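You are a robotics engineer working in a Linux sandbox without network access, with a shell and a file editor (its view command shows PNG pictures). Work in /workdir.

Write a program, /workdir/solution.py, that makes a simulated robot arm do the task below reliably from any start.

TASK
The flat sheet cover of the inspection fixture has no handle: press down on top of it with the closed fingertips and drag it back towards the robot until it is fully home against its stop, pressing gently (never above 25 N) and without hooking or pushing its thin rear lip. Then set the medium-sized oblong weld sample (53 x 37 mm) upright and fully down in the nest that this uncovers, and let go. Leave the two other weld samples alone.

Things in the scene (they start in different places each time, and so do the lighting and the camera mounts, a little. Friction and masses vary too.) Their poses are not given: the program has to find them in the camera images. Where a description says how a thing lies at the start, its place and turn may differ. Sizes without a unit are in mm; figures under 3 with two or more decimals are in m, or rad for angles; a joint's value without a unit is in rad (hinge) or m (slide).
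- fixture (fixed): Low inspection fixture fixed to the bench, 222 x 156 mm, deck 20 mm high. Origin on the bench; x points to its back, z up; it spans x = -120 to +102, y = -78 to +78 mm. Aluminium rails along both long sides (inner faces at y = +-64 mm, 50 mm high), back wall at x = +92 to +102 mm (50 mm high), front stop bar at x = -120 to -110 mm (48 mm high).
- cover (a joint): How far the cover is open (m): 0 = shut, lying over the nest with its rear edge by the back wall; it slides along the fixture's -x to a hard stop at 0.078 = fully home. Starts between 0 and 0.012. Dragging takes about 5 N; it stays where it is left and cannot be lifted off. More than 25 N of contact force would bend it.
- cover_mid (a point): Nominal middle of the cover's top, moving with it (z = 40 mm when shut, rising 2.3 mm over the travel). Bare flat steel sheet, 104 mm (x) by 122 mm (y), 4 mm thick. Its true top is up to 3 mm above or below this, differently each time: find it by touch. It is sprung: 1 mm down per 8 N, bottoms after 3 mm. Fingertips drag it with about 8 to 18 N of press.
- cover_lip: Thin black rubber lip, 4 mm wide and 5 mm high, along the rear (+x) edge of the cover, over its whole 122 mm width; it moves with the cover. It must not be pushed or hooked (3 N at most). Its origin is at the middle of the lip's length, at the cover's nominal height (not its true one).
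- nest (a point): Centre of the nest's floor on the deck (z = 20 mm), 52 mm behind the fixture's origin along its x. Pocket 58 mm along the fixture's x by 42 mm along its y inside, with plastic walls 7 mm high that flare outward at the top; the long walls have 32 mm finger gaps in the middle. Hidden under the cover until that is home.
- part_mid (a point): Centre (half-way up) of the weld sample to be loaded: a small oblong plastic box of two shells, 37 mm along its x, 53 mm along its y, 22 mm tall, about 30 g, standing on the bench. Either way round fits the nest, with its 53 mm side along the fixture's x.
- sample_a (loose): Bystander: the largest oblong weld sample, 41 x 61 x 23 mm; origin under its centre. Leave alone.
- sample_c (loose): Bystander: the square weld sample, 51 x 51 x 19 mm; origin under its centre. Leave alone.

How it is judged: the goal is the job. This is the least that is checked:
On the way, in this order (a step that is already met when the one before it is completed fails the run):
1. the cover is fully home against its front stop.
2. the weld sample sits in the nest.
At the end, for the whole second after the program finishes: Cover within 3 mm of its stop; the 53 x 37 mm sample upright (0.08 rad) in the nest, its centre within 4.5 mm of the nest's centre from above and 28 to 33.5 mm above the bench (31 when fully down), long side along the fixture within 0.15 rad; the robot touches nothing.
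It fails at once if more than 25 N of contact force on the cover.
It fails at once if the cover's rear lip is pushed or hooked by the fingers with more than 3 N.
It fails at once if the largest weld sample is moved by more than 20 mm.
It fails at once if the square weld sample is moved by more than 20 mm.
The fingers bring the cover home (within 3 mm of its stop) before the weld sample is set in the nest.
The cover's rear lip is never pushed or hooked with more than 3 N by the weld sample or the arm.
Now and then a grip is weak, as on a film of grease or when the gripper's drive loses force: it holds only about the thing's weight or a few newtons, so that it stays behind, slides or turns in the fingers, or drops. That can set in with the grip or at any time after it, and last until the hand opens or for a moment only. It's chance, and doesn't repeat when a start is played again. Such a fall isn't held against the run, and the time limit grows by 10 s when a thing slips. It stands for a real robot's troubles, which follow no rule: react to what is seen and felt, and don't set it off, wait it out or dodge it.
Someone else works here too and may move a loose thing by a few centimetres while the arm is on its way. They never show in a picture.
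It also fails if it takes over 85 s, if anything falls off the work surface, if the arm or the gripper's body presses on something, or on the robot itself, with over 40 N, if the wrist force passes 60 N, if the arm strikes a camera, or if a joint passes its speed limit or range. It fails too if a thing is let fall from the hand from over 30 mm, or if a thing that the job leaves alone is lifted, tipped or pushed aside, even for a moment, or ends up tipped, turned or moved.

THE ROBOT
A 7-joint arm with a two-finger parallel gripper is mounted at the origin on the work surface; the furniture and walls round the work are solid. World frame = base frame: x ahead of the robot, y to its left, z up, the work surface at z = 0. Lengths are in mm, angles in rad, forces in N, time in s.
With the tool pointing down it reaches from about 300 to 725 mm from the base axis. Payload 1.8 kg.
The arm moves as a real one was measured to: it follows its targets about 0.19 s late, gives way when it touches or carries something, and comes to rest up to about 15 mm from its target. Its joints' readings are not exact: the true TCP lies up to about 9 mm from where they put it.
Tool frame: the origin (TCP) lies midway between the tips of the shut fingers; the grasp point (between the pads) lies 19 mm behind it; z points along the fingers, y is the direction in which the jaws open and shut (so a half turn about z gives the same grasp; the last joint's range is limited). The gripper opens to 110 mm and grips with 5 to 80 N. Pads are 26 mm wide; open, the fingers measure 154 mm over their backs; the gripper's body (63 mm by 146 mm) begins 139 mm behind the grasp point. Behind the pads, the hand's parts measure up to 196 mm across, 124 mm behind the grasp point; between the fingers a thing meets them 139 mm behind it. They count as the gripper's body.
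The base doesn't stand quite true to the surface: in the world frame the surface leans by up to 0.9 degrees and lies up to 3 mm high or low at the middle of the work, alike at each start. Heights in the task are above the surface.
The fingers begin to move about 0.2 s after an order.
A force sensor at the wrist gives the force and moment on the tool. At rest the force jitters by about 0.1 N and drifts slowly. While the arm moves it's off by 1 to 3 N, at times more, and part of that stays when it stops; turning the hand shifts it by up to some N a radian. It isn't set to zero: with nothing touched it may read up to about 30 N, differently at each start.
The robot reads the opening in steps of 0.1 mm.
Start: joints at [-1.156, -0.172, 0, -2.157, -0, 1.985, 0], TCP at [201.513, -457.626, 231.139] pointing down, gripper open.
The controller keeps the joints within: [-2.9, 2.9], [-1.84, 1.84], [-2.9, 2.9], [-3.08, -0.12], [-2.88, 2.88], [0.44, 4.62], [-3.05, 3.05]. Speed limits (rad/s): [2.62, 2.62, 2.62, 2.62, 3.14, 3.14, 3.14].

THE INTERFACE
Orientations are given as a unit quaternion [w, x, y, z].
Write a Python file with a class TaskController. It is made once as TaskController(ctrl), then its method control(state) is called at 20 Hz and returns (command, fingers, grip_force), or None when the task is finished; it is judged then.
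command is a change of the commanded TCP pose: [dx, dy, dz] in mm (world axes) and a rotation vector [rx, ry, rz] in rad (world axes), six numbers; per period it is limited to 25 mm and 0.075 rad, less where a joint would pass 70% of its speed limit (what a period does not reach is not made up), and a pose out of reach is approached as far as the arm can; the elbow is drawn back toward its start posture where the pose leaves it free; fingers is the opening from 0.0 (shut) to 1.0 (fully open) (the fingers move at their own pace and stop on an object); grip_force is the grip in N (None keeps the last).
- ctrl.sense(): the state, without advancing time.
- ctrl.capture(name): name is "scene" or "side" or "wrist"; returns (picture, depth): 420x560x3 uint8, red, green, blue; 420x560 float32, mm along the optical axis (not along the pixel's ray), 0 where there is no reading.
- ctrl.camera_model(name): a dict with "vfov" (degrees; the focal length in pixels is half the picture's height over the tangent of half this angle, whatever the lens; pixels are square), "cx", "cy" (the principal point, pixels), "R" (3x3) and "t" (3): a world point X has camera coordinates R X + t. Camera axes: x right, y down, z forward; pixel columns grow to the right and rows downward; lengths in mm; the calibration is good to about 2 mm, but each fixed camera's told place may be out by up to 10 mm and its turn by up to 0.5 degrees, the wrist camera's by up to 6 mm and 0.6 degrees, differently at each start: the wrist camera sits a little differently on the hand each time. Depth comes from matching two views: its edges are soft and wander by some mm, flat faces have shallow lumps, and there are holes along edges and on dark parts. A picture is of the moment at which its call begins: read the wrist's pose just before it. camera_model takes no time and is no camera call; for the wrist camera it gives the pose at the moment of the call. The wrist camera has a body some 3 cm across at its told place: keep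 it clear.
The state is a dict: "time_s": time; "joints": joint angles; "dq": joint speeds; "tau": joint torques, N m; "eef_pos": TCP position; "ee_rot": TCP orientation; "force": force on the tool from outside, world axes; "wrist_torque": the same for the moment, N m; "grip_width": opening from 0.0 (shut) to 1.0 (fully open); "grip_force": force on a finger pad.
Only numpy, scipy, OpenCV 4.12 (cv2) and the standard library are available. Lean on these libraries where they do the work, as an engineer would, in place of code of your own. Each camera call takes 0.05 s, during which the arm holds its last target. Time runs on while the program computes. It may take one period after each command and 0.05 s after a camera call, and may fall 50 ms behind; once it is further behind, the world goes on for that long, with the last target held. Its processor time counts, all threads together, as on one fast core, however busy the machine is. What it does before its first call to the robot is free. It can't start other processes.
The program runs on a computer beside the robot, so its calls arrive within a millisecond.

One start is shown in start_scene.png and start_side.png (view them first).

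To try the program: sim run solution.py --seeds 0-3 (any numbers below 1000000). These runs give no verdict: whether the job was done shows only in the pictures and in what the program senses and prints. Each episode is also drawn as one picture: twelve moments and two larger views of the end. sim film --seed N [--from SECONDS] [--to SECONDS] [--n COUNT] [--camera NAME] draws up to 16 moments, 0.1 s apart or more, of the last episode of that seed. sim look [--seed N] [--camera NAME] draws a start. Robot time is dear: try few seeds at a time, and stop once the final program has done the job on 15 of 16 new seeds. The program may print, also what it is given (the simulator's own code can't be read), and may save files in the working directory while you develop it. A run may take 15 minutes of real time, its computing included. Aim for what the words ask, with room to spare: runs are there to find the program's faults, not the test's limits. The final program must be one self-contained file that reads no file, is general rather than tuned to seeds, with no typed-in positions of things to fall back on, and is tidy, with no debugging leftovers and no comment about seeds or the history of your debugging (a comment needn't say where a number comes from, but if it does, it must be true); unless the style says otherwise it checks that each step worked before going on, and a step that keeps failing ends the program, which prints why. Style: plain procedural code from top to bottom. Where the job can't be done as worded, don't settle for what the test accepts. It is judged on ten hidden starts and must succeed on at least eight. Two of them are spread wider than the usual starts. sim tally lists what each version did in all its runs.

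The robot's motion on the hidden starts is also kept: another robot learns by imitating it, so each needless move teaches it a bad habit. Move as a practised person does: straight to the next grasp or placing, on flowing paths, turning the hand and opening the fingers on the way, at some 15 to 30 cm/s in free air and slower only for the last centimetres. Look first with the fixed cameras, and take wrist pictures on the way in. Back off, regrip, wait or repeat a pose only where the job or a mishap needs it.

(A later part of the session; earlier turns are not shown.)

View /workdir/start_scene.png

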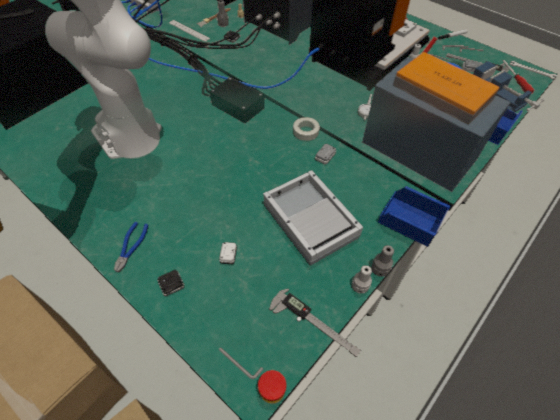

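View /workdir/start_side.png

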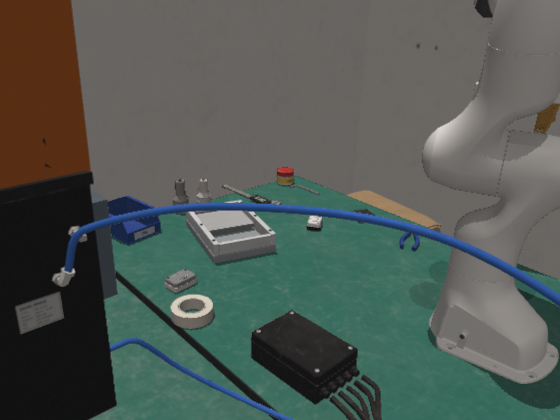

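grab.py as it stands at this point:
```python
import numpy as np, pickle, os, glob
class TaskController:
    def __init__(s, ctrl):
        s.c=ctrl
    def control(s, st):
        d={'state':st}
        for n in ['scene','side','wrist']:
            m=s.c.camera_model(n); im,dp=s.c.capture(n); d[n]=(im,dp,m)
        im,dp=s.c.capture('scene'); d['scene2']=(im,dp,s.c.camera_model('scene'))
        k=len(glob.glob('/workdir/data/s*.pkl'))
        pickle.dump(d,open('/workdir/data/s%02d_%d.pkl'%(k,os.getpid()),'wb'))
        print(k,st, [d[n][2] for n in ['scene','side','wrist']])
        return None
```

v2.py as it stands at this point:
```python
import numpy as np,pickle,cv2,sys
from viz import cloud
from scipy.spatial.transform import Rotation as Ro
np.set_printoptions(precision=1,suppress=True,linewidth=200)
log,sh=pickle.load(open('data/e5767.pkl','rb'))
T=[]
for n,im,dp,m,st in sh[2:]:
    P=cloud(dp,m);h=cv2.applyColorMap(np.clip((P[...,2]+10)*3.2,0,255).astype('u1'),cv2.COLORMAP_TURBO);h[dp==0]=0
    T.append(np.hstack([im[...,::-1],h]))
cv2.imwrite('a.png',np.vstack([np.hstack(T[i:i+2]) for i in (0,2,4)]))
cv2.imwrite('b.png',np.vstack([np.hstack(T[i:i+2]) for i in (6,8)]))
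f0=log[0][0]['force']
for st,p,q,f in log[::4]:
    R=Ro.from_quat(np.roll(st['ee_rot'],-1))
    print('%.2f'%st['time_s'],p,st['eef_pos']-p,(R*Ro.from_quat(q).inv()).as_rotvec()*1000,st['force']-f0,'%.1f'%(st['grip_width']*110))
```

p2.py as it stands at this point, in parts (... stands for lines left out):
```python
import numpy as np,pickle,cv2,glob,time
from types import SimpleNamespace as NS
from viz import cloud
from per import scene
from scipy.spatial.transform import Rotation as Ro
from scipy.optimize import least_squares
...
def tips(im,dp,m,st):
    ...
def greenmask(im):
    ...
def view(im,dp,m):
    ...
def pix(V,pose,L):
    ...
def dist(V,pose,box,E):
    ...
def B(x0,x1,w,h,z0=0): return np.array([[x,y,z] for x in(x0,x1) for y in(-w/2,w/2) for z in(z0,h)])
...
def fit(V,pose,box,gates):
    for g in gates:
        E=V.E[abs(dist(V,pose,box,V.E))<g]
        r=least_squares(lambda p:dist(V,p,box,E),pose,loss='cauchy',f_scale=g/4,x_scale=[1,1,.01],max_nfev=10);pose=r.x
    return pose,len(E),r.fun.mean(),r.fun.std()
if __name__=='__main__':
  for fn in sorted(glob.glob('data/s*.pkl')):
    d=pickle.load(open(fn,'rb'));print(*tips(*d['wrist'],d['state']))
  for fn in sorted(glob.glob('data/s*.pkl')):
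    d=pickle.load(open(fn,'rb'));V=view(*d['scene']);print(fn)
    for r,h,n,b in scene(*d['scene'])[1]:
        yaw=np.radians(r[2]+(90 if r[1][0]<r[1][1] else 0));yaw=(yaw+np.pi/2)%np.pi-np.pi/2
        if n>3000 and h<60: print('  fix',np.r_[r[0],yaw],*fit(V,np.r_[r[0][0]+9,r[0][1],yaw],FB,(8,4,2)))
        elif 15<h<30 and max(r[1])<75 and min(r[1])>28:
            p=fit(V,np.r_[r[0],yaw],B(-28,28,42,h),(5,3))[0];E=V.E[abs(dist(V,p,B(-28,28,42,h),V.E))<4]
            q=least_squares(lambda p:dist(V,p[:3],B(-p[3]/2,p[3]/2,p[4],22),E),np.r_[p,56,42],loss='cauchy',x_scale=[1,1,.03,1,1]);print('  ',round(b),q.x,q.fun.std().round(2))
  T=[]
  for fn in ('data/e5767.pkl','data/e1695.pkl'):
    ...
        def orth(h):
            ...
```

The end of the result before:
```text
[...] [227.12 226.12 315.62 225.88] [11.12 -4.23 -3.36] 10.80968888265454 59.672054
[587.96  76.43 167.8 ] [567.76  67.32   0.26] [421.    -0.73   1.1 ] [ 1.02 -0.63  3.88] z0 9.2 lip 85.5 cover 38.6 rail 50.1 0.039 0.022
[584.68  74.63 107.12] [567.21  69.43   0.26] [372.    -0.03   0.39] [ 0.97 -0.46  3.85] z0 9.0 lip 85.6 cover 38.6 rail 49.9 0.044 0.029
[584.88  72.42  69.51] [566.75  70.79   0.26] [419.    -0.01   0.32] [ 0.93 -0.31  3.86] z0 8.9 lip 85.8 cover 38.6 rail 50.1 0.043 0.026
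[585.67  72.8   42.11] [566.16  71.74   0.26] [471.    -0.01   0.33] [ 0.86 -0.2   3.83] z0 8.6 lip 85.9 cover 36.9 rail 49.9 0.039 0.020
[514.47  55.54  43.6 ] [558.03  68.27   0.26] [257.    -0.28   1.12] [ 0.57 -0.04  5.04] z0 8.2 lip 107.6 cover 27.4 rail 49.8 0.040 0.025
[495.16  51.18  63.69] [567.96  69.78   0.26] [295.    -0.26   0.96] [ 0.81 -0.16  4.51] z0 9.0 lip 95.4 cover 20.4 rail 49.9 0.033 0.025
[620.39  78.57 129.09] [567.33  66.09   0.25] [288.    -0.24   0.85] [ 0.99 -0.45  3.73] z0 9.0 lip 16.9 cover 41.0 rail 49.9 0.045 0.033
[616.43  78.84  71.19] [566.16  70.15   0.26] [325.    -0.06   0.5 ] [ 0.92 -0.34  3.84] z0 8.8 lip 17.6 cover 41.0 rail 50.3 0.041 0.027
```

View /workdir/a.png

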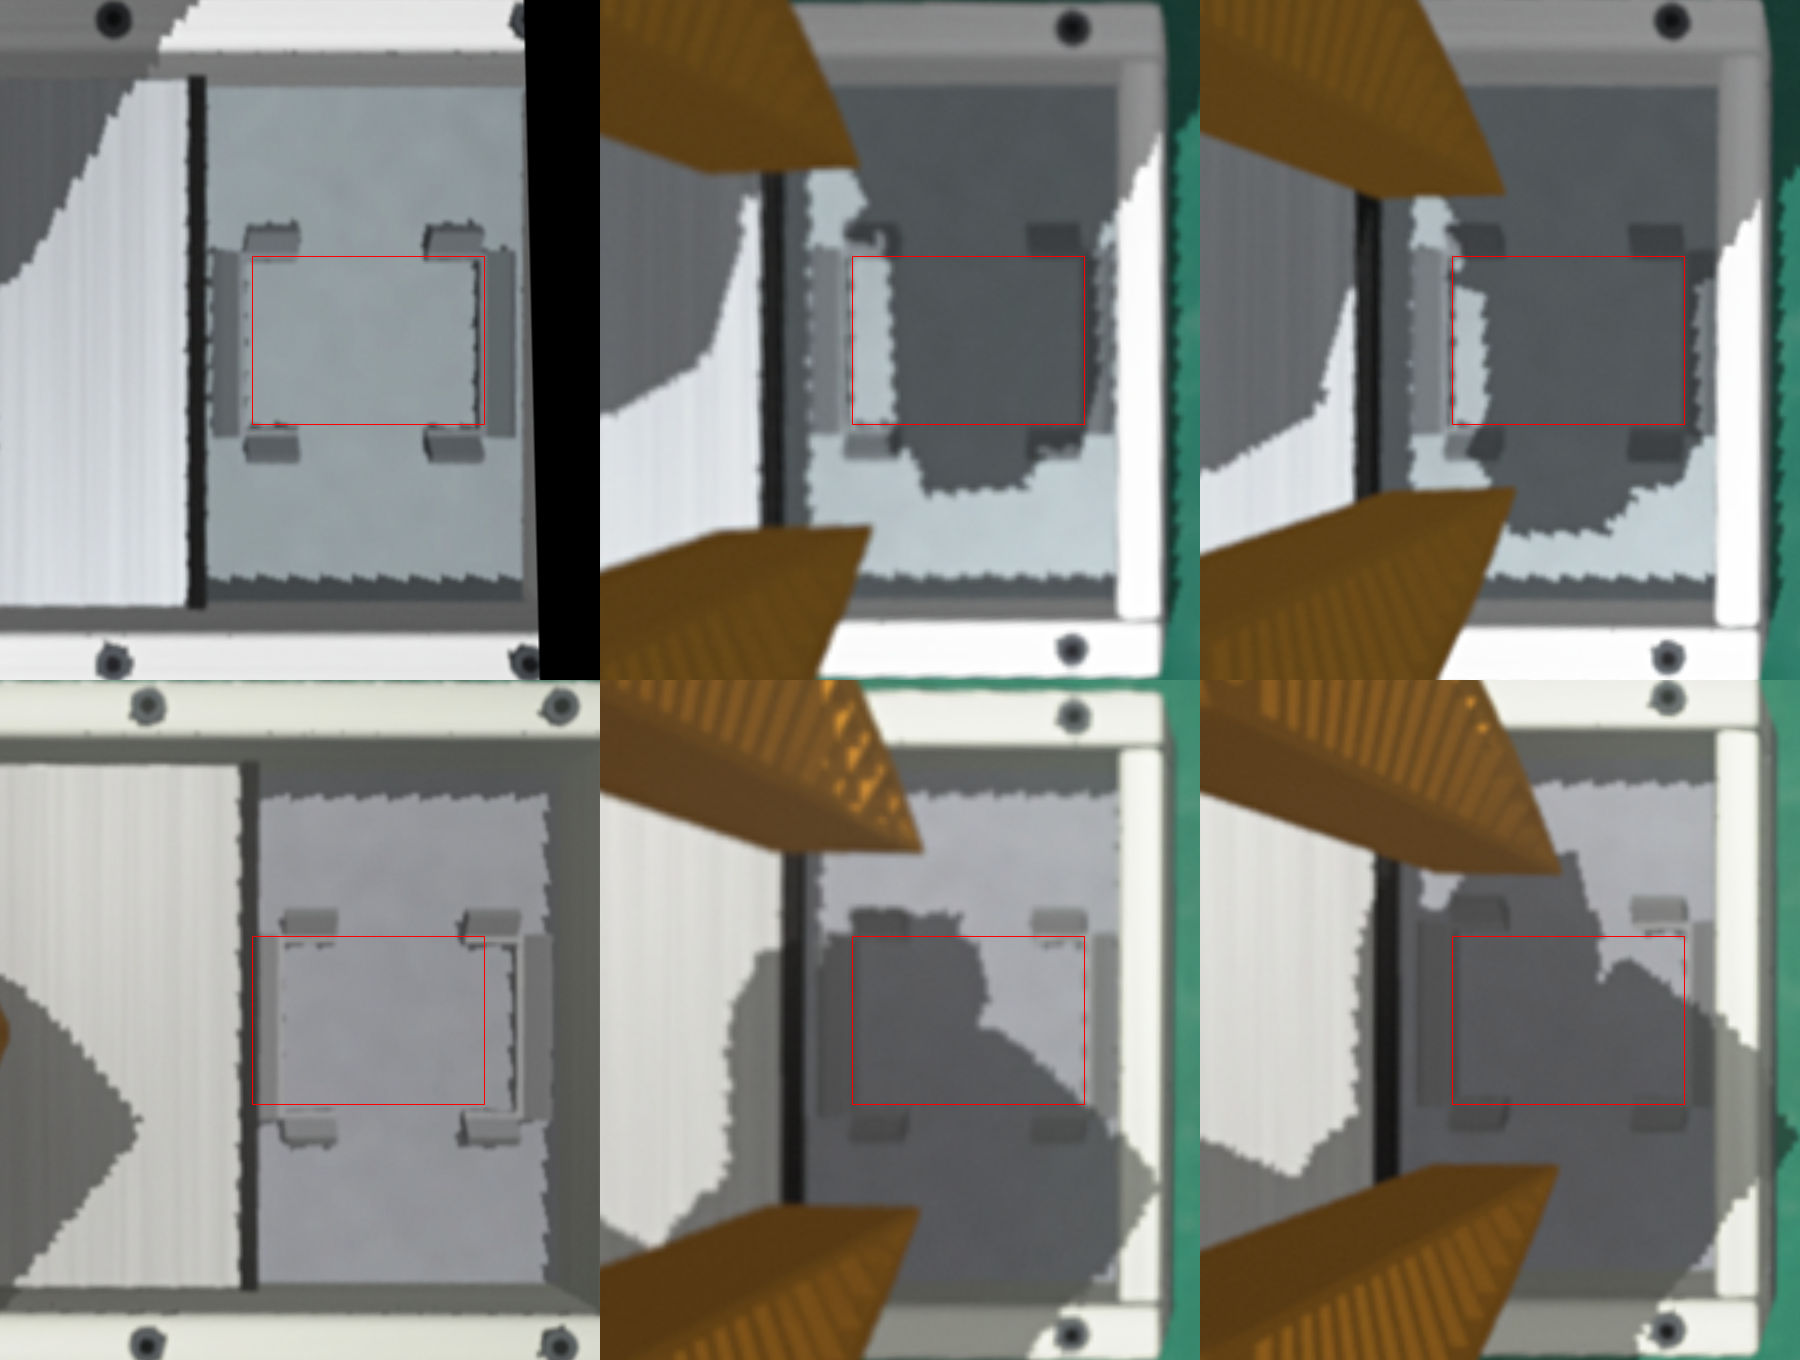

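```bash
cd /workdir; cat > solution.py <<'E'
"""Drag the fixture's cover home with the fingertips, then load the medium weld sample into the nest.

The job is the generator `job` at the bottom; each `yield` is one control period.
Units are mm, rad, N and s. A hand pose is [x, y, z, yaw] with the tool pointing down,
the fixture's pose is [x, y, z, yaw] of its origin.
"""
from types import SimpleNamespace

import cv2
import numpy as np
from scipy.optimize import least_squares
from scipy.spatial.transform import Rotation

cv2.setNumThreads(1)

# The fixture, in its own frame.
FRONT, BACK, HALF_WIDTH, RAIL_TOP = -120.0, 102.0, 78.0, 50.0
DECK, COVER_TOP, NEST_X, NEST_WALL = 20.0, 40.0, 52.0, 7.0
LIP_HOME, COVER_TRAVEL = 10.0, 78.0
SAMPLE = np.array([53.0, 37.0, 22.0])

# The hand.
FULL_OPENING = 110.0
TIP_CORNER = np.array([13.0, 0.0, -0.8])    # middle of the tips' camera-side corners, tool frame
GRASP_HEIGHT = 7.0                          # fingertips above the sample's underside
GRASP_OPENING, RELEASE_OPENING = 62.0, 52.0
GRIP, PRESS = 25.0, 14.0

# The motion.
PERIOD, LAG = 0.05, 0.22
KP, KI, KD = 1.0, 5.0, 0.06
TRAVEL_SPEED, DESCENT_SPEED, TOUCH_SPEED, TURN_SPEED = 250.0, 160.0, 25.0, 1.1
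CARRY_HEIGHT, LOOK_HEIGHT = 78.0, 105.0
LOOK_EVERY = 0.3
TIME_LIMIT = 84.0


class Failure(Exception):
    """A step that cannot be completed; its message is printed and the program ends."""


# ---------------------------------------------------------------- geometry

def nearest_turn(yaw, to):
    """Of yaw and its half turns, the one nearest to `to`."""
    return to + (yaw - to + np.pi / 2) % np.pi - np.pi / 2


def axes(yaw):
    """Rows: the x, y and z axes of a level frame turned by yaw."""
    c, s = np.cos(yaw), np.sin(yaw)
    return np.array([[c, s, 0.0], [-s, c, 0.0], [0.0, 0.0, 1.0]])


def pose_on(frame, x, y, z):
    """The pose at (x, y, z) of a frame, turned as the frame is."""
    return np.r_[frame[:3] + np.array([x, y, z]) @ axes(frame[3]), frame[3]]


def in_frame(frame, points):
    return (points[..., :3] - frame[:3]) @ axes(frame[3]).T


def pointing_down(yaw):
    return Rotation.from_euler("xz", [np.pi, yaw])


def tool_rotation(state):
    return Rotation.from_quat(np.roll(state["ee_rot"], -1))


def box_corners(x0, x1, width, height):
    return np.array([[x, y, z] for x in (x0, x1) for y in (-width / 2, width / 2) for z in (0.0, height)])


def fit_plane(points):
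    """Coefficients of z = a x + b y + c, with outliers trimmed."""
    for _ in range(4):
        rows = np.c_[points[:, :2], np.ones(len(points))]
        plane = np.linalg.lstsq(rows, points[:, 2], rcond=None)[0]
        miss = np.abs(points[:, 2] - rows @ plane)
        points = points[miss <= 3.0 * np.median(miss) + 0.1]
    return plane


def plane_z(plane, points):
    return points[..., 0] * plane[0] + points[..., 1] * plane[1] + plane[2]


def bounding_rectangle(points):
    """Centre, (length, width) and direction of the long side of points seen from above."""
    centre, size, degrees = cv2.minAreaRect(points[:, :2].astype(np.float32))
    yaw = np.radians(degrees + (90.0 if size[0] < size[1] else 0.0))
    return np.array(centre), np.array([max(size), min(size)]), yaw


# ---------------------------------------------------------------- vision

def focal_length(model, picture):
    return picture.shape[0] / 2 / np.tan(np.radians(model["vfov"]) / 2)


def calibrate_wrist_camera(arm):
    """Tool-frame error of points measured by the wrist camera, found from the open fingertips."""
    state, model = arm.ctrl.sense(), arm.ctrl.camera_model("wrist")
    picture, _ = arm.ctrl.capture("wrist")
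    focal, centre = focal_length(model, picture), np.array([model["cx"], model["cy"]])
    tool, opening = tool_rotation(state), state["grip_width"] * FULL_OPENING
    corners = []
    for side in (-1, 1):
        told = model["R"] @ (state["eef_pos"] + tool.apply(TIP_CORNER + [0, side * opening / 2, 0])) + model["t"]
        u, v = (told[:2] / told[2] * focal + centre).astype(int) - 25
        patch = cv2.resize(picture[v:v + 60, u:u + 50], None, fx=4, fy=4, interpolation=cv2.INTER_CUBIC)
        red = patch[..., 0].astype(np.float32)
        orange = red - patch[..., 2]
        if np.count_nonzero(orange > 0.6 * red + 3) < 1000:
            return None
        finger = (orange > 0.5 * np.median(orange[orange > 0.6 * red + 3])) & (orange > 0.25 * red)
        _, labels, stats, _ = cv2.connectedComponentsWithStats(finger.astype(np.uint8))
        rows, columns = np.nonzero(labels == 1 + stats[1:, cv2.CC_STAT_AREA].argmax())
        edge_rows = np.unique(rows)[12:60]
        inner_edge = side * np.median([(side * columns[rows == row]).min() for row in edge_rows])
        corners.append((np.array([inner_edge, rows.min()]) + 0.5) / 4 - 0.5 + [u, v])
    distance = focal * opening / (corners[1][0] - corners[0][0])
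    seen = np.r_[(np.mean(corners, axis=0) - centre) / focal, 1.0] * distance
    error = tool.inv().apply((seen - model["t"]) @ model["R"] - state["eef_pos"]) - TIP_CORNER
    return error if np.linalg.norm(error) < 16.0 else None


def green_mask(picture):
    """The bench mat, lit or shaded, with its borders half-way through the blur."""
    smooth = cv2.GaussianBlur(picture.astype(np.float32), (3, 3), 0.6)
    excess = smooth[..., 1] - smooth[..., 0]
    share = excess / (smooth[..., 1] + smooth[..., 0] + 8)
    kernel = np.ones((5, 5), np.uint8)
    border = (share > 0.08) & (excess > 0.5 * cv2.dilate(excess, kernel)) & (cv2.dilate(share, kernel) > 0.2)
    return (share > 0.3) | border


def take_view(arm, camera):
    """A picture with its world points, their height above the bench, and the bench mat's outline."""
    state, model = arm.ctrl.sense(), arm.ctrl.camera_model(camera)
    picture, depth = arm.ctrl.capture(camera)
    focal, tool = focal_length(model, picture), tool_rotation(state)
    turn, shift = np.array(model["R"]), np.array(model["t"], float)
    hand = np.zeros(depth.shape, bool)
    if camera == "wrist":
        shift += turn @ tool.apply(arm.camera_error)
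        tip_depth = (turn @ state["eef_pos"] + shift)[2]
        orange = picture[..., 0] > 1.6 * picture[..., 2].astype(np.float32) + 10
        hand = (depth > 0) & (depth < tip_depth - 65) | orange
        hand = cv2.dilate(hand.astype(np.uint8), np.ones((7, 7), np.uint8)) > 0
    across = ((np.arange(depth.shape[1]) - model["cx"]) / focal).astype(np.float32)
    down = ((np.arange(depth.shape[0]) - model["cy"]) / focal).astype(np.float32)
    points = cv2.transform(cv2.merge([depth * across, depth * down[:, None], depth]), np.c_[turn.T, -shift @ turn])
    valid, green = (depth > 0) & ~hand, green_mask(picture)

    mat = points[::5, ::5][(green & valid)[::5, ::5]].astype(float)
    mat = mat[(np.abs(mat[:, 2]) < 35) & (np.hypot(mat[:, 0], mat[:, 1]) < 900)]
    if len(mat) < 100:
        raise Failure(f"the {camera} camera does not see the bench")
    bench = fit_plane(mat)
    v1, u1 = np.nonzero((green[:, 1:] != green[:, :-1]) & ~hand[:, 1:])
    v2, u2 = np.nonzero((green[1:] != green[:-1]) & ~hand[1:])
    return SimpleNamespace(
        picture=picture, points=points, valid=valid, green=green, bench=bench,
        height=points[..., 2] - plane_z(bench.astype(np.float32), points),
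        outline=np.r_[np.c_[u1 + 0.5, v1], np.c_[u2, v2 + 0.5]],
        turn=turn, shift=shift, focal=focal, centre=np.array([model["cx"], model["cy"]]),
        tcp=state["eef_pos"], tool=tool)


def project(view, xy, yaw, local):
    """Pixels of points given in a frame that stands on the bench at xy, turned by yaw."""
    world = local @ axes(yaw) + [xy[0], xy[1], 0.0]
    world[..., 2] += plane_z(view.bench, world)
    world[..., :2] -= local[..., 2:] * view.bench[:2]
    seen = world @ view.turn.T + view.shift
    return seen[..., :2] / seen[..., 2:] * view.focal + view.centre


def outline_distance(view, xy, yaw, corners, pixels):
    """Signed distance of pixels from the silhouette of a box standing on the bench."""
    hull = project(view, xy, yaw, corners)
    hull = hull[cv2.convexHull(hull.astype(np.float32), returnPoints=False)[:, 0]]
    sides = np.roll(hull, -1, axis=0) - hull
    normals = np.c_[sides[:, 1], -sides[:, 0]] / np.hypot(*sides.T)[:, None]
    return (pixels @ normals.T - (hull * normals).sum(axis=1)).max(axis=1)


def fit_fixture(view, guess, gates):
    """The fixture's pose from its silhouette against the mat, or None if too little of it shows."""
    corners = box_corners(FRONT, BACK, 2 * HALF_WIDTH, RAIL_TOP)
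    start = fitted = guess[[0, 1, 3]]
    for gate in gates:
        edge = view.outline[np.abs(outline_distance(view, fitted[:2], fitted[2], corners, view.outline)) < gate]
        if len(edge) < 150:
            return None
        edge = edge[::len(edge) // 150]

        def misses(p):
            return np.r_[outline_distance(view, p[:2], p[2], corners, edge), 0.1 * (p[:2] - start[:2])]

        fitted = least_squares(misses, fitted, loss="cauchy", f_scale=gate / 4, x_scale=[1, 1, 0.01],
                               ftol=1e-3, max_nfev=8).x
    return np.r_[fitted[:2], plane_z(view.bench, fitted), fitted[2]]


def blobs(mask, least_pixels):
    """Index arrays of a mask's connected regions."""
    mask = cv2.morphologyEx(mask.astype(np.uint8), cv2.MORPH_CLOSE, np.ones((3, 3), np.uint8))
    count, labels, stats, _ = cv2.connectedComponentsWithStats(mask)
    for label in range(1, count):
        u, v, width, height, area = stats[label]
        if area >= least_pixels:
            rows, columns = np.nonzero(labels[v:v + height, u:u + width] == label)
            yield rows + v, columns + u


def within_reach(view):
    radius = np.hypot(view.points[..., 0], view.points[..., 1])
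    return view.valid & (radius > 250) & (radius < 800) & (view.points[..., 0] > 0)


def find_fixture(view):
    """The fixture in the scene view, its x pointing away from the robot."""
    nominal = np.array([BACK - FRONT, 2 * HALF_WIDTH])
    raised = within_reach(view) & (view.height > 32) & (view.height < 70)
    found = [bounding_rectangle(view.points[blob][view.valid[blob]]) for blob in blobs(raised, 800)]
    found = [rectangle for rectangle in found if np.abs(rectangle[1] - nominal).max() < 40]
    if not found:
        return None
    centre, _, yaw = min(found, key=lambda rectangle: np.abs(rectangle[1] - nominal).max())
    middle = np.r_[centre, 0.0, nearest_turn(yaw, np.arctan2(centre[1], centre[0]))]
    return fit_fixture(view, pose_on(middle, -(FRONT + BACK) / 2, 0, 0), (8, 4, 2))


def support_height(view, fixture, lip):
    """For each pixel, the height of the bench or fixture under its point."""
    turn = axes(fixture[3])
    x, y, _ = cv2.split(cv2.transform(view.points, np.c_[turn, -turn @ fixture[:3]]))
    y = np.abs(y)
    support = np.zeros(x.shape, np.float32)
    support[(x > FRONT - 6) & (x < BACK + 6) & (y < HALF_WIDTH + 6)] = RAIL_TOP
    inside = (x > FRONT + 14) & (x < BACK - 14) & (y < HALF_WIDTH - 18)
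    support[inside] = COVER_TOP + 5
    support[inside & (x > lip + 6)] = DECK + 2
    return support


def sample_candidates(view, fixture):
    """Poses of the sample-sized things in the scene view, the best match for the wanted one first."""
    free = support_height(view, fixture, LIP_HOME) == 0
    ranked = []
    for blob in blobs(within_reach(view) & free & ~view.green & (view.height > 9), 50):
        points, height = view.points[blob][view.valid[blob]], view.height[blob][view.valid[blob]]
        top = np.percentile(height, 85)
        centre, size, yaw = bounding_rectangle(points[height > 0.6 * top])
        if not (15 < top < 32 and 30 < size[0] < 80 and 20 < size[1] < 62):
            continue

        def misses(p, pixels):
            return outline_distance(view, p[:2], p[2], box_corners(-p[3] / 2, p[3] / 2, p[4], SAMPLE[2]), pixels)

        box = np.r_[centre, yaw, size]
        for gate in (4, 2):
            edge = view.outline[np.abs(misses(box, view.outline)) < gate]
            if len(edge) > 20:
                box = least_squares(misses, box, args=(edge,), loss="cauchy", x_scale=[1, 1, 0.03, 1, 1],
                                    ftol=1e-3, max_nfev=12).x
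        # Rounded edges make a sample's silhouette about 3 mm smaller than its box.
        mismatch = np.linalg.norm(box[3:] + 3.0 - SAMPLE[:2])
        ranked.append((mismatch, np.r_[box[:2], plane_z(view.bench, box), box[2]]))
    return [pose for _, pose in sorted(ranked, key=lambda entry: entry[0])]


def tall_things(view, start):
    """Points of whatever is tall enough to meet the hand, leaving out the arm at its start."""
    points = view.points[::3, ::3][(view.valid & (view.height > 150))[::3, ::3]]
    along = np.clip(points[:, :2] @ start[:2] / (start[:2] @ start[:2]), 0, 1)
    return points[np.linalg.norm(points[:, :2] - along[:, None] * start[:2], axis=1) > 180]


def find_lip(view, fixture):
    """Fixture x of the cover's black lip, or None."""
    x = np.arange(LIP_HOME - 8, LIP_HOME + COVER_TRAVEL + 6, 0.25)
    grid = np.stack(np.meshgrid(x, np.arange(-55.0, 56.0, 2.5), [COVER_TOP + 6]), axis=-1)[:, :, 0]
    pixels = project(view, fixture[:2], fixture[3], grid).astype(np.float32)
    value = cv2.remap(view.picture, pixels, None, cv2.INTER_LINEAR, borderValue=(255, 255, 255)).max(axis=2)
    profile = np.percentile(value, 25, axis=0)
    darkest = np.convolve(profile, np.ones(12), "valid").argmin() + 6
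    near = np.abs(x - x[darkest]) < 4
    dark = near & (profile < profile[darkest] + 12)
    return x[dark].mean() if profile[darkest] < 0.65 * np.median(profile) else None


def cover_height(view, fixture, lip):
    """Height of the cover's top above the bench, or None."""
    local = in_frame(fixture, view.points[::4, ::4])
    on_cover = view.valid[::4, ::4] & (np.abs(local[..., 0] - lip + 35) < 25) & (np.abs(local[..., 1]) < 45)
    on_cover &= np.abs(view.height[::4, ::4] - COVER_TOP) < 8
    return np.median(view.height[::4, ::4][on_cover]) if on_cover.sum() > 30 else None


def find_sample(view, fixture, near, radius):
    """The wanted sample in a wrist view: the pose of its underside's centre and its tilt, or None."""
    above = view.height - support_height(view, fixture, LIP_HOME)
    close = np.hypot(view.points[..., 0] - near[0], view.points[..., 1] - near[1]) < radius + 50
    best = None
    for blob in blobs(view.valid & close & (above > 9) & (view.height < 80), 300):
        points, height = view.points[blob][view.valid[blob]].astype(float), view.height[blob][view.valid[blob]]
        face = fit_plane(points[height >= np.percentile(height, 35)][::3])
        top = points[np.abs(points[:, 2] - plane_z(face, points)) < 5]
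        if len(top) < 200:
            continue
        centre, size, yaw = bounding_rectangle(top)
        slope = face[:2] - view.bench[:2]
        size *= np.hypot(1, axes(yaw)[:2, :2] @ slope)
        mismatch = np.abs(size - SAMPLE[:2]).max()
        top_z = plane_z(face, centre)
        if mismatch < 4.0 and top_z - plane_z(view.bench, centre) > 17 and (best is None or mismatch < best.mismatch):
            pose = np.r_[centre + slope * SAMPLE[2] / 2, top_z - SAMPLE[2], yaw]
            best = SimpleNamespace(pose=pose, tilt=np.arctan(np.linalg.norm(slope)), mismatch=mismatch, size=size)
    return best


def room_for_fingers(view, sample):
    """The widest opening at which the fingers come down beside the sample without touching anything."""
    local = in_frame(sample, view.points[::2, ::2][view.valid[::2, ::2]])
    local = local[(np.abs(local[:, 0]) < 18) & (np.abs(local[:, 1]) > SAMPLE[1] / 2 + 4) & (local[:, 2] < 70)]
    local = local[local[:, 2] > GRASP_HEIGHT + 2]
    finger_thickness = 4.0 + 0.48 * (local[:, 2] - GRASP_HEIGHT)
    room = np.sort(np.abs(local[:, 1]) - finger_thickness)
    return 2 * room[5] if len(room) > 5 else FULL_OPENING


def sample_in_hand(view):
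    """Where the held sample is: its underside's offset along tool x, how far its lowest edge
    hangs below the fingertips, and its pitch. None if it is not between the fingers."""
    turn = view.tool.inv().as_matrix()
    local = cv2.transform(view.points, np.c_[turn, -turn @ view.tcp])
    between = (np.abs(local[..., 0]) < 55) & (np.abs(local[..., 1]) < 11) & (np.abs(local[..., 2] + 18) < 24)
    points = local[view.valid & between].astype(float)
    if len(points) < 400:
        return None
    face = fit_plane(points[::2])
    top = points[np.abs(points[:, 2] - plane_z(face, points)) < 4]
    ends = np.percentile(top[:, 0], [1, 99])
    pitch, middle = np.arctan(face[0]), ends.mean()
    if abs((ends[1] - ends[0]) / np.cos(pitch) - SAMPLE[0]) > 8:
        return None
    hang = face[0] * middle + face[2] + SAMPLE[2] * np.cos(pitch) + SAMPLE[0] / 2 * abs(np.sin(pitch))
    return SimpleNamespace(offset=middle - SAMPLE[2] * np.sin(pitch), hang=hang, pitch=pitch, size=ends[1] - ends[0])


# ---------------------------------------------------------------- motion
# The planned path is a sum of smooth strokes, so that a stroke begun before the last one ends
# rounds the corner. A PID loop keeps the soft, sticky arm on that path.

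def make_arm(ctrl):
    state = ctrl.sense()
    tool_x = tool_rotation(state).apply([1.0, 0.0, 0.0])
    pose = np.r_[state["eef_pos"], np.arctan2(tool_x[1], tool_x[0])]
    return SimpleNamespace(
        ctrl=ctrl, state=state, time=state["time_s"], velocity=np.zeros(3), camera_error=np.zeros(3),
        base=pose, goal=pose.copy(), strokes=[], sent=pose.copy(), target=pose[:3].copy(), unsent=np.zeros(6),
        feedback=np.ones(6), error=np.zeros(6), pd=np.zeros(6), opening=FULL_OPENING, looked=-np.inf)


def progress(stroke, time):
    def ramp_integral(t):
        u = min(max(t / stroke.ramp, 0.0), 1.0)
        return stroke.ramp * (u ** 3 - u ** 4 / 2) + max(t - stroke.ramp, 0.0)

    return (ramp_integral(time - stroke.start) - ramp_integral(time - stroke.start - stroke.span)) / stroke.span


def planned(arm, time):
    return arm.base + sum(stroke.delta * progress(stroke, time) for stroke in arm.strokes)


def move(arm, goal, speed=TRAVEL_SPEED, ramp=0.5, delay=0.0):
    """Add a stroke from the present goal to a new one; returns the time at which it ends."""
    delta = goal - arm.goal
    span = max(np.linalg.norm(delta[:3]) / speed, abs(delta[3]) / TURN_SPEED, 0.1)
    start = arm.ctrl.sense()["time_s"] + delay
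    arm.strokes.append(SimpleNamespace(delta=delta, start=start, span=span, ramp=ramp))
    arm.goal = np.array(goal, float)
    return start + span + ramp


def move_level(arm, pose, **options):
    return move(arm, np.r_[pose[:2], arm.goal[2], pose[3]], **options)


def move_to_height(arm, z, speed=DESCENT_SPEED, ramp=0.35, delay=0.0):
    return move(arm, np.r_[arm.goal[:2], z, arm.goal[3]], speed, ramp, delay)


def brake(arm, ramp=0.3):
    """Drop what is left of the planned path and slow to a stop."""
    now = arm.time
    here, velocity = planned(arm, now), (planned(arm, now) - planned(arm, now - 0.01)) / 0.01
    stroke = SimpleNamespace(delta=velocity, start=now - 1.0, span=1.0, ramp=ramp)
    arm.base, arm.strokes = here - velocity * progress(stroke, now), [stroke]
    arm.goal, arm.error, arm.pd = arm.base + velocity, None, None


def replan_from_here(arm):
    """Make the hand's present place the start of the planned path."""
    arm.base = np.r_[arm.state["eef_pos"], arm.sent[3]]
    arm.goal, arm.sent, arm.strokes, arm.error, arm.pd = arm.base.copy(), arm.base.copy(), [], None, None


def tick(arm, push=(0.0, 0.0, 0.0)):
    """One control period along the planned path; `push` shifts the arm's target on top of that."""
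    state = arm.ctrl.sense()
    now = state["time_s"]
    if now > TIME_LIMIT:
        raise Failure("out of time")
    elapsed = max(now - arm.time, PERIOD)
    due = planned(arm, now - LAG)
    error = np.r_[due[:3] - state["eef_pos"], (pointing_down(due[3]) * tool_rotation(state).inv()).as_rotvec()]
    pd = KP * error + (0.0 if arm.error is None else KD * (error - arm.error) / elapsed)
    speed = np.linalg.norm(planned(arm, now)[:3] - due[:3]) / LAG
    integral = KI * error * min(elapsed, 2 * PERIOD) / (1 + (speed / 120) ** 2)
    command = arm.feedback * (integral + (0.0 if arm.pd is None else pd - arm.pd))

    ahead = planned(arm, now + PERIOD)
    command += np.r_[ahead[:3] - arm.sent[:3] + push, 0.0, 0.0, ahead[3] - arm.sent[3]] + arm.unsent
    allowed = command / max(1.0, np.linalg.norm(command[:3]) / 24.5, np.linalg.norm(command[3:]) / 0.074)
    arm.sent, arm.unsent, arm.error, arm.pd, arm.time = ahead, command - allowed, error, pd, now
    arm.target += allowed[:3]
    yield allowed, arm.opening / FULL_OPENING, GRIP
    arm.state = arm.ctrl.sense()
    arm.velocity = (arm.state["eef_pos"] - state["eef_pos"]) / max(arm.state["time_s"] - now, PERIOD)


def run_until(arm, time):
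    while arm.state["time_s"] < time:
        yield from tick(arm)


def glance(arm):
    """A wrist view if it is time for the next one, else None."""
    if arm.state["time_s"] < arm.looked + LOOK_EVERY - 0.01:
        return None
    arm.looked = arm.state["time_s"]
    return take_view(arm, "wrist")


def distance_to(arm, pose):
    """Level distance from a pose, a turn counting as the way that a sample's end has to go."""
    turn = (pointing_down(pose[3]) * tool_rotation(arm.state).inv()).as_rotvec()[2]
    return np.linalg.norm(np.r_[arm.state["eef_pos"][:2] - pose[:2], turn * SAMPLE[0] / 2])


def height_of(arm):
    return arm.state["eef_pos"][2]


def width_of(arm):
    return arm.state["grip_width"] * FULL_OPENING


def unload(arm, rise_to):
    """Take the spring load off the arm while it starts to rise; returns the time the rise ends."""
    load = arm.target - arm.state["eef_pos"]
    replan_from_here(arm)
    arm.feedback[:] = 0
    steps = int(np.clip(np.linalg.norm(load) / 6, 3, 8))
    end = move_to_height(arm, rise_to, delay=(steps - 3) * PERIOD)
    for _ in range(steps):
        yield from tick(arm, -load / steps)
    yield from run_until(arm, arm.time + LAG)
    arm.feedback[:] = 1
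    return end


# ---------------------------------------------------------------- the job's steps

def survey(arm):
    """Find the fixture and the samples with the scene camera, and calibrate the wrist camera."""
    for _ in range(3):
        view = take_view(arm, "scene")
        fixture = find_fixture(view)
        candidates = [] if fixture is None else sample_candidates(view, fixture)
        camera_error = calibrate_wrist_camera(arm)
        if candidates and camera_error is not None:
            arm.camera_error = camera_error
            return SimpleNamespace(fixture=fixture, fixture_seen=False, lip=LIP_HOME + COVER_TRAVEL - 6,
                                   candidates=candidates, tall=tall_things(view, arm.state["eef_pos"]))
    raise Failure("the cameras do not show the fixture, the samples and the fingertips")


def update_fixture(world, view):
    """Refit the fixture's pose to a wrist view; True if that worked."""
    fixture = fit_fixture(view, world.fixture, (8, 2) if world.fixture_seen else (25, 7, 2))
    if fixture is not None:
        world.fixture, world.fixture_seen = fixture, True
    return fixture is not None


def update_cover(world, view):
    """Refit the fixture and the cover's lip to a wrist view; True if both were seen."""
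    lip = find_lip(view, world.fixture) if update_fixture(world, view) else None
    if lip is not None:
        world.lip = lip
    return lip is not None


def cover_is_home(world):
    return world.lip < LIP_HOME + 1.5


def touch_cover(arm, world):
    """Bring the shut fingertips down on the middle of the cover; returns the force read just before."""
    def spot():
        return pose_on(world.fixture, world.lip - 46, 0, 0)

    arm.opening = 0.0
    arrival = move(arm, spot() + [0, 0, LOOK_HEIGHT, 0])
    top, descending = None, False
    while not descending or height_of(arm) > top + 30:
        view = glance(arm) if distance_to(arm, spot()) < 130 else None
        if view is not None and update_cover(world, view):
            height = cover_height(view, world.fixture, world.lip)
            top = top if height is None else plane_z(view.bench, spot()) + height
            move_level(arm, spot(), ramp=0.35)
        if not descending and top is not None and arm.time > arrival - 0.4:
            slowing = move_to_height(arm, top + 10) - 0.3
            move_to_height(arm, top - 12, TOUCH_SPEED, 0.2, slowing - arm.time)
            descending = True
        if arm.time > arrival + 4:
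            raise Failure("the wrist camera does not find the cover")
        yield from tick(arm)

    readings = []
    while height_of(arm) > top + 5:
        readings.append(arm.state["force"])
        if arm.state["force"][2] > readings[0][2] + 8 or arm.time > arrival + 6:
            raise Failure("the fingers were stopped above the cover")
        yield from tick(arm)
    rest = np.median(readings[-5:], axis=0)
    while arm.state["force"][2] - rest[2] < 2.5:
        if height_of(arm) < top - 8 or arm.time > arrival + 8:
            raise Failure("the fingers do not feel the cover")
        yield from tick(arm)
    return rest


def drag_cover(arm, world, rest, press):
    """Press on the cover and pull it to its stop, steering the arm's target by the wrist force."""
    frame = axes(world.fixture[3])
    replan_from_here(arm)
    arm.feedback[:] = 0
    start, travel, deadline = arm.state["eef_pos"], world.lip - LIP_HOME, arm.time + 8
    speed, sliding_pulls, stalled = 0.0, [], 0
    while arm.time < deadline:
        pull, sideways, pressed = frame @ (arm.state["force"] - rest)
        left = travel - frame[0] @ (start - arm.state["eef_pos"])
        moving = -frame[0] @ arm.velocity > 8
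        if moving and left > 5:
            sliding_pulls.append(pull)
        usual_pull = np.median(sliding_pulls) if sliding_pulls else 6.0
        stalled = stalled + 1 if not moving and pull > usual_pull + 2.0 and left < 8 else 0
        if stalled >= 2 or left < -6 or np.hypot(pull, pressed) > 21:
            break
        wanted = np.clip(3.0 * (left - 8), 30.0, 85.0) if speed > 0 or pressed > 0.6 * press else 0.0
        speed += np.clip(wanted - speed, -15.0, 15.0)
        push = [-speed * PERIOD, 0.15 * sideways, np.clip(0.25 * (pressed - press), -2.2, 3.0)]
        yield from tick(arm, push @ frame)


def open_cover(arm, world):
    """Drag the cover home and see that it is; returns with the hand on its way up."""
    for press in (PRESS, PRESS + 2, PRESS + 3):
        rest = yield from touch_cover(arm, world)
        yield from drag_cover(arm, world, rest, press)
        seen = update_cover(world, take_view(arm, "wrist"))
        risen = yield from unload(arm, world.fixture[2] + LOOK_HEIGHT)
        if not (seen and cover_is_home(world)):
            yield from run_until(arm, risen)
            seen = update_cover(world, take_view(arm, "wrist"))
        if seen and cover_is_home(world):
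            return
        print(f"cover not home: its lip is {world.lip - LIP_HOME:.1f} mm short")
    raise Failure("the cover does not come home")


def grasp_yaw(world, sample):
    """The grasp that needs less turning, unless it brings the wrist camera close to something tall."""
    def camera_room(yaw):
        camera = sample[:2] + 70.0 * axes(yaw)[0, :2]
        return np.linalg.norm(world.tall[:, :2] - camera, axis=1).min(initial=np.inf)

    yaw = nearest_turn(sample[3], world.fixture[3])
    other = yaw - np.copysign(np.pi, yaw - world.fixture[3])
    reachable = abs(other - np.arctan2(sample[1], sample[0])) < 2.7
    return other if reachable and camera_room(yaw) < min(50.0, camera_room(other)) else yaw


def reach_sample(arm, world, sample):
    """Bring the open fingers down around the sample, following it with the wrist camera.
    Returns its pose and whether the fingers got there; the pose is None if it is not to be seen."""
    sample = np.r_[sample[:3], grasp_yaw(world, sample)]
    arm.opening = GRASP_OPENING
    arrival = move_level(arm, sample)
    seen, stage, rest = False, "approach", None
    while stage != "last" or height_of(arm) > sample[2] + GRASP_HEIGHT + 1.5:
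        clear_view = distance_to(arm, sample) < 110 and height_of(arm) > sample[2] + SAMPLE[2] + 4
        view = glance(arm) if clear_view else None
        found = None if view is None else find_sample(view, world.fixture, sample, 60 if seen else 150)
        if found is not None:
            yaw = nearest_turn(found.pose[3], sample[3])
            if not seen and abs(yaw - sample[3]) > 0.3:
                yaw = grasp_yaw(world, found.pose)
            jumped = stage != "approach" and np.linalg.norm(found.pose[:2] - sample[:2]) > 8
            sample, seen = np.r_[found.pose[:3], yaw], True
            if jumped:
                brake(arm, 0.15)
                move_to_height(arm, max(arm.goal[2], sample[2] + 45))
                stage = "approach"
            arrival = max(arrival, move_level(arm, sample, ramp=0.35) - 0.35)
            arm.opening = np.clip(room_for_fingers(view, sample) - 4, SAMPLE[1] + 8, GRASP_OPENING)
        if stage == "approach" and seen and arm.time > arrival - 0.35:
            stage, lowered = "descent", move_to_height(arm, max(sample[2] + 38, min(arm.goal[2], sample[2] + 38)))
        lined_up = distance_to(arm, sample) < (arm.opening - SAMPLE[1]) / 2 - 2
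        if stage == "descent" and lined_up and arm.time > lowered - 0.3:
            stage, lowered = "last", move_to_height(arm, sample[2] + GRASP_HEIGHT, 70.0, 0.3)
            rest = arm.state["force"][2]
        if stage == "approach" and arm.time > arrival + 1.0:
            return None, False
        blocked = stage == "last" and arm.state["force"][2] > rest + 7
        if blocked or stage != "approach" and arm.time > lowered + 2.5:
            return sample, False
        yield from tick(arm)
    return sample, True


def close_on_sample(arm):
    """Shut the fingers; True if they stop on something as wide as the sample."""
    arm.opening, deadline = 0.0, arm.time + 1.5
    while arm.time < deadline:
        before = width_of(arm)
        yield from tick(arm)
        if width_of(arm) < SAMPLE[1] + 4 and before - width_of(arm) < 0.3:
            break
    return abs(width_of(arm) - SAMPLE[1]) < 4


def carry_to_nest(arm, world):
    """Lift the sample, carry it over and lower it until it stands. False if it is lost on the way."""
    held = SimpleNamespace(offset=0.0, hang=GRASP_HEIGHT, pitch=0.0)

    def spot():
        """The hand pose that stands the sample on the nest's floor."""
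        return pose_on(world.fixture, NEST_X - held.offset, 0, floor_rise + DECK + held.hang)

    floor_rise, lifted_from = 0.0, height_of(arm)
    move_to_height(arm, max(world.fixture[2] + CARRY_HEIGHT, lifted_from + 20))
    arrival = move_level(arm, spot(), delay=0.35)
    stage, nest_seen, unseen = "carry", False, 0
    while stage != "last" or height_of(arm) > spot()[2] + NEST_WALL + 4:
        view = glance(arm) if height_of(arm) > max(lifted_from + 15, spot()[2] + 18) or nest_seen else None
        if view is not None:
            measured = sample_in_hand(view) if height_of(arm) > spot()[2] + 18 else held
            held, unseen = (held, unseen + 1) if measured is None else (measured, 0)
            if distance_to(arm, spot()) < 100 and update_fixture(world, view):
                floor_rise, nest_seen = plane_z(view.bench, spot()) - world.fixture[2], True
                move_level(arm, spot(), ramp=0.35)
        if width_of(arm) < SAMPLE[1] - 6 or unseen >= 2:
            return False
        if stage == "carry" and nest_seen and distance_to(arm, spot()) < 12:
            stage, lowered = "descent", move_to_height(arm, spot()[2] + 18, 100.0)
        if stage == "descent" and arm.time > lowered - 0.3 and distance_to(arm, spot()) < 3.0:
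            stage = "last"
            move_to_height(arm, spot()[2] - 8, TOUCH_SPEED, 0.2)
        if arm.time > arrival + 6:
            raise Failure("the hand does not line up with the nest")
        yield from tick(arm)

    # From here the nest's flared walls guide the sample, so the arm is left free to give way.
    arm.feedback[:2] = 0
    rest, deadline = arm.state["force"][2], arm.time + 2.0
    while arm.time < deadline and height_of(arm) > spot()[2] - 3:
        pressed, down = arm.state["force"][2] - rest, height_of(arm) < spot()[2] + 2
        if pressed > (2.0 if down else 8.0):
            break
        yield from tick(arm)
    return True


def let_go(arm, world):
    """Open the fingers and rise until the whole nest is in view."""
    replan_from_here(arm)
    arm.feedback[:] = 0
    arm.opening, deadline = RELEASE_OPENING, arm.time + 1.0
    while width_of(arm) < SAMPLE[1] + 6 and arm.time < deadline:
        yield from tick(arm)
    risen = yield from unload(arm, world.fixture[2] + LOOK_HEIGHT - 15)
    yield from run_until(arm, risen)


def sits_in_nest(view, world, found):
    x, y, _ = in_frame(world.fixture, found.pose)
    underside = found.pose[2] - plane_z(view.bench, found.pose)
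    turn = nearest_turn(found.pose[3] - world.fixture[3], 0.0)
    return np.hypot(x - NEST_X, y) < 4.5 and abs(underside - DECK) < 2 and found.tilt < 0.06 and abs(turn) < 0.13


def look_for_sample(arm, world, place):
    """After a mishap: rise over a place with the fingers open and look for the sample around it."""
    arm.opening, arm.feedback[:] = FULL_OPENING, 1
    for height in (LOOK_HEIGHT, 2 * LOOK_HEIGHT):
        rise = move_to_height(arm, max(world.fixture[2] + height, arm.goal[2]))
        low = height_of(arm) < world.fixture[2] + RAIL_TOP + 15
        over = move_level(arm, np.r_[place[:3], arm.goal[3]], delay=0.4 if low else 0.0)
        yield from run_until(arm, max(rise, over))
        view = take_view(arm, "wrist")
        if distance_to(arm, np.r_[world.fixture[:3], arm.goal[3]]) < 150:
            update_fixture(world, view)
        found = find_sample(view, world.fixture, place, 2 * height)
        if found is not None:
            return view, found
    raise Failure("the sample is not to be seen standing upright")


def load_sample(arm, world):
    """Pick up the sample and set it in the nest, picking it up again where a try goes wrong."""
    sample = world.candidates.pop(0)
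    for _ in range(6):
        place, reached = yield from reach_sample(arm, world, sample)
        if place is None and world.candidates:
            print("not the wanted sample: trying the next one")
            sample = world.candidates.pop(0)
            continue
        world.candidates = []
        if not reached:
            print("the fingers did not get down around the sample")
            place = sample if place is None else place
            brake(arm, 0.1)
            yield from run_until(arm, move_to_height(arm, world.fixture[2] + CARRY_HEIGHT))
        elif not (yield from close_on_sample(arm)):
            print(f"bad grasp: the fingers stopped at {width_of(arm):.1f} mm")
            yield from let_go(arm, world)
        elif not (yield from carry_to_nest(arm, world)):
            print("the sample slipped out of the fingers")
            place = np.r_[arm.state["eef_pos"], 0.0]
            brake(arm)
        else:
            yield from let_go(arm, world)
            view, place = take_view(arm, "wrist"), pose_on(world.fixture, NEST_X, 0, DECK)
            update_cover(world, view)
            found = find_sample(view, world.fixture, place, 60)
            if found is not None and sits_in_nest(view, world, found):
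                return
            print("the sample is not seated in the nest")
        view, found = yield from look_for_sample(arm, world, place)
        if sits_in_nest(view, world, found):
            return
        sample = found.pose
    raise Failure("the sample could not be set in the nest")


def job(ctrl):
    arm = make_arm(ctrl)
    try:
        world = survey(arm)
        yield from open_cover(arm, world)
        yield from load_sample(arm, world)
        if not cover_is_home(world):
            raise Failure("the cover has moved off its stop")
        print("done: the cover is home and the sample sits in the nest")
    except Failure as failure:
        print(f"stopped: {failure}")


class TaskController:
    def __init__(self, ctrl):
        self.steps = job(ctrl)

    def control(self, state):
        return next(self.steps, None)
E
cat > dbg_tail.py <<'E'

# ======== dev instrumentation
import pickle as _pk, time as _tm, os as _os
np.set_printoptions(precision=2,suppress=True,linewidth=200)
_L=dict(log=[],views=[],ev=[]);_A=[None]
def _ev(*a): _L['ev'].append('%.2f '%_A[0].ctrl.sense()['time_s']+' '.join(str(x) for x in a))
_mk=make_arm
def make_arm(c):
    _A[0]=_mk(c);_L['id']=abs(int(_A[0].state['force'][0]*1000));return _A[0]
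_tick=tick
def tick(arm,push=(0.,0.,0.)):
    s=arm.ctrl.sense();_L['log'].append((s,planned(arm,s['time_s']-LAG),arm.target.copy(),arm.opening))
    yield from _tick(arm,push)
class _C:
    def __init__(s,c): s.c=c;s.sense=c.sense;s.camera_model=c.camera_model
    def capture(s,n):
        st=s.c.sense();m=s.c.camera_model(n);r=s.c.capture(n);_L['views'].append((n,r[0],r[1],m,st));return r
def _wrap(n):
    f=globals()[n]
    def g(*a,**k):
        r=f(*a,**k);_ev(n,len(_L['views'])-1,r);return r
    globals()[n]=g
for _n in 'calibrate_wrist_camera fit_fixture sample_candidates find_lip cover_height find_sample room_for_fingers sample_in_hand sits_in_nest'.split(): _wrap(_n)
def _wrapg(n):
    f=globals()[n]
    def g(*a,**k):
        _ev('>>',n);r=yield from f(*a,**k);_ev('<<',n,r if n!='look_for_sample' else '');return r
    globals()[n]=g
for _n in 'touch_cover drag_cover reach_sample close_on_sample carry_to_nest let_go look_for_sample'.split(): _wrapg(_n)
class TaskController:
    def __init__(s,c): s.g=job(_C(c))
    def control(s,st):
        try: r=next(s.g,None)
        except Exception:
            import traceback;print(traceback.format_exc());r=None
        if r is None:
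            print('ID',_L['id']);_pk.dump(_L,open('/workdir/data/r%d.pkl'%_L['id'],'wb'))
        return r
E
cat > go.sh <<'E'
cd /workdir; cat solution.py dbg_tail.py > dev.py; sim run dev.py --seeds $1 | grep -v drawn
E
cat > show.py <<'E'
import pickle,sys,numpy as np
from scipy.spatial.transform import Rotation as Ro
np.set_printoptions(precision=1,suppress=True,linewidth=200)
L=pickle.load(open('data/r%s.pkl'%sys.argv[1],'rb'))
if len(sys.argv)==2: print('\n'.join(e.replace('namespace','').replace('np.float64','').replace('array','') for e in L['ev']))
else:
    a,b,k=float(sys.argv[2]),float(sys.argv[3]),int(sys.argv[4]);f0=L['log'][0][0]['force']
    for s,d,t,o in [l for l in L['log'] if a<=l[0]['time_s']<=b][::k]:
        R=Ro.from_quat(np.roll(s['ee_rot'],-1))*Ro.from_euler('xz',[np.pi,d[3]]).inv()
        print('%.2f'%s['time_s'],s['eef_pos'],'e',s['eef_pos']-d[:3],(R.as_rotvec()*1000).round(),'u',t-s['eef_pos'],'F',s['force']-f0,'w %.1f %.0f'%(s['grip_width']*110,s['grip_force']))
E
cat > off.py <<'E'
import pickle,glob,numpy as np,time
import solution as S
from types import SimpleNamespace as NS
np.set_printoptions(precision=2,suppress=True,linewidth=200)
def arm_for(shots,err=np.zeros(3)):
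    c=NS(sense=lambda:shots['st'],camera_model=lambda n:shots[n][2],capture=lambda n:shots[n][:2]);return NS(ctrl=c,camera_error=err,state=shots['st'])
def V(sh,err=np.zeros(3)): return S.take_view(arm_for({sh[0]:sh[1:4],'st':sh[4]},err),sh[0])
if __name__=='__main__':
  for fn in sorted(glob.glob('data/s*.pkl')):
    d=pickle.load(open(fn,'rb'));d['st']=d['state'];a=arm_for(d);t=time.process_time();w=S.survey(a);print(w.fixture,w.candidates[0],len(w.candidates),a.camera_error,time.process_time()-t)
  for fn in ('data/e5767.pkl','data/e1695.pkl'):
    log,sh=pickle.load(open(fn,'rb'));a=arm_for({'scene':sh[0][1:4],'wrist':sh[1][1:4],'st':sh[1][4]});w=S.survey(a)
    for k,s in enumerate(sh[2:]):
        t=time.process_time();v=V(s,a.camera_error);t1=time.process_time()
        if k<8: S.update_cover(w,v)
        t2=time.process_time();f=S.find_sample(v,w.fixture,w.candidates[0],150);t3=time.process_time()
        print(w.fixture,round(w.lip,1),S.cover_height(v,w.fixture,w.lip),f and (f.pose,f.size,round(f.tilt,3),S.room_for_fingers(v,f.pose)),np.array([t1-t,t2-t1,t3-t2])*1000)
E
python3 off.py
```

```text
Traceback (most recent call last):
  File "/workdir/off.py", line 10, in <module>
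    d=pickle.load(open(fn,'rb'));d['st']=d['state'];a=arm_for(d);t=time.process_time();w=S.survey(a);print(w.fixture,w.candidates[0],len(w.candidates),a.camera_error,time.process_time()-t)
                                                                                         ~~~~~~~~^^^
  File "/workdir/solution.py", line 493, in survey
    raise Failure("the cameras do not show the fixture, the samples and the fingertips")
solution.Failure: the cameras do not show the fixture, the samples and the fingertips
```

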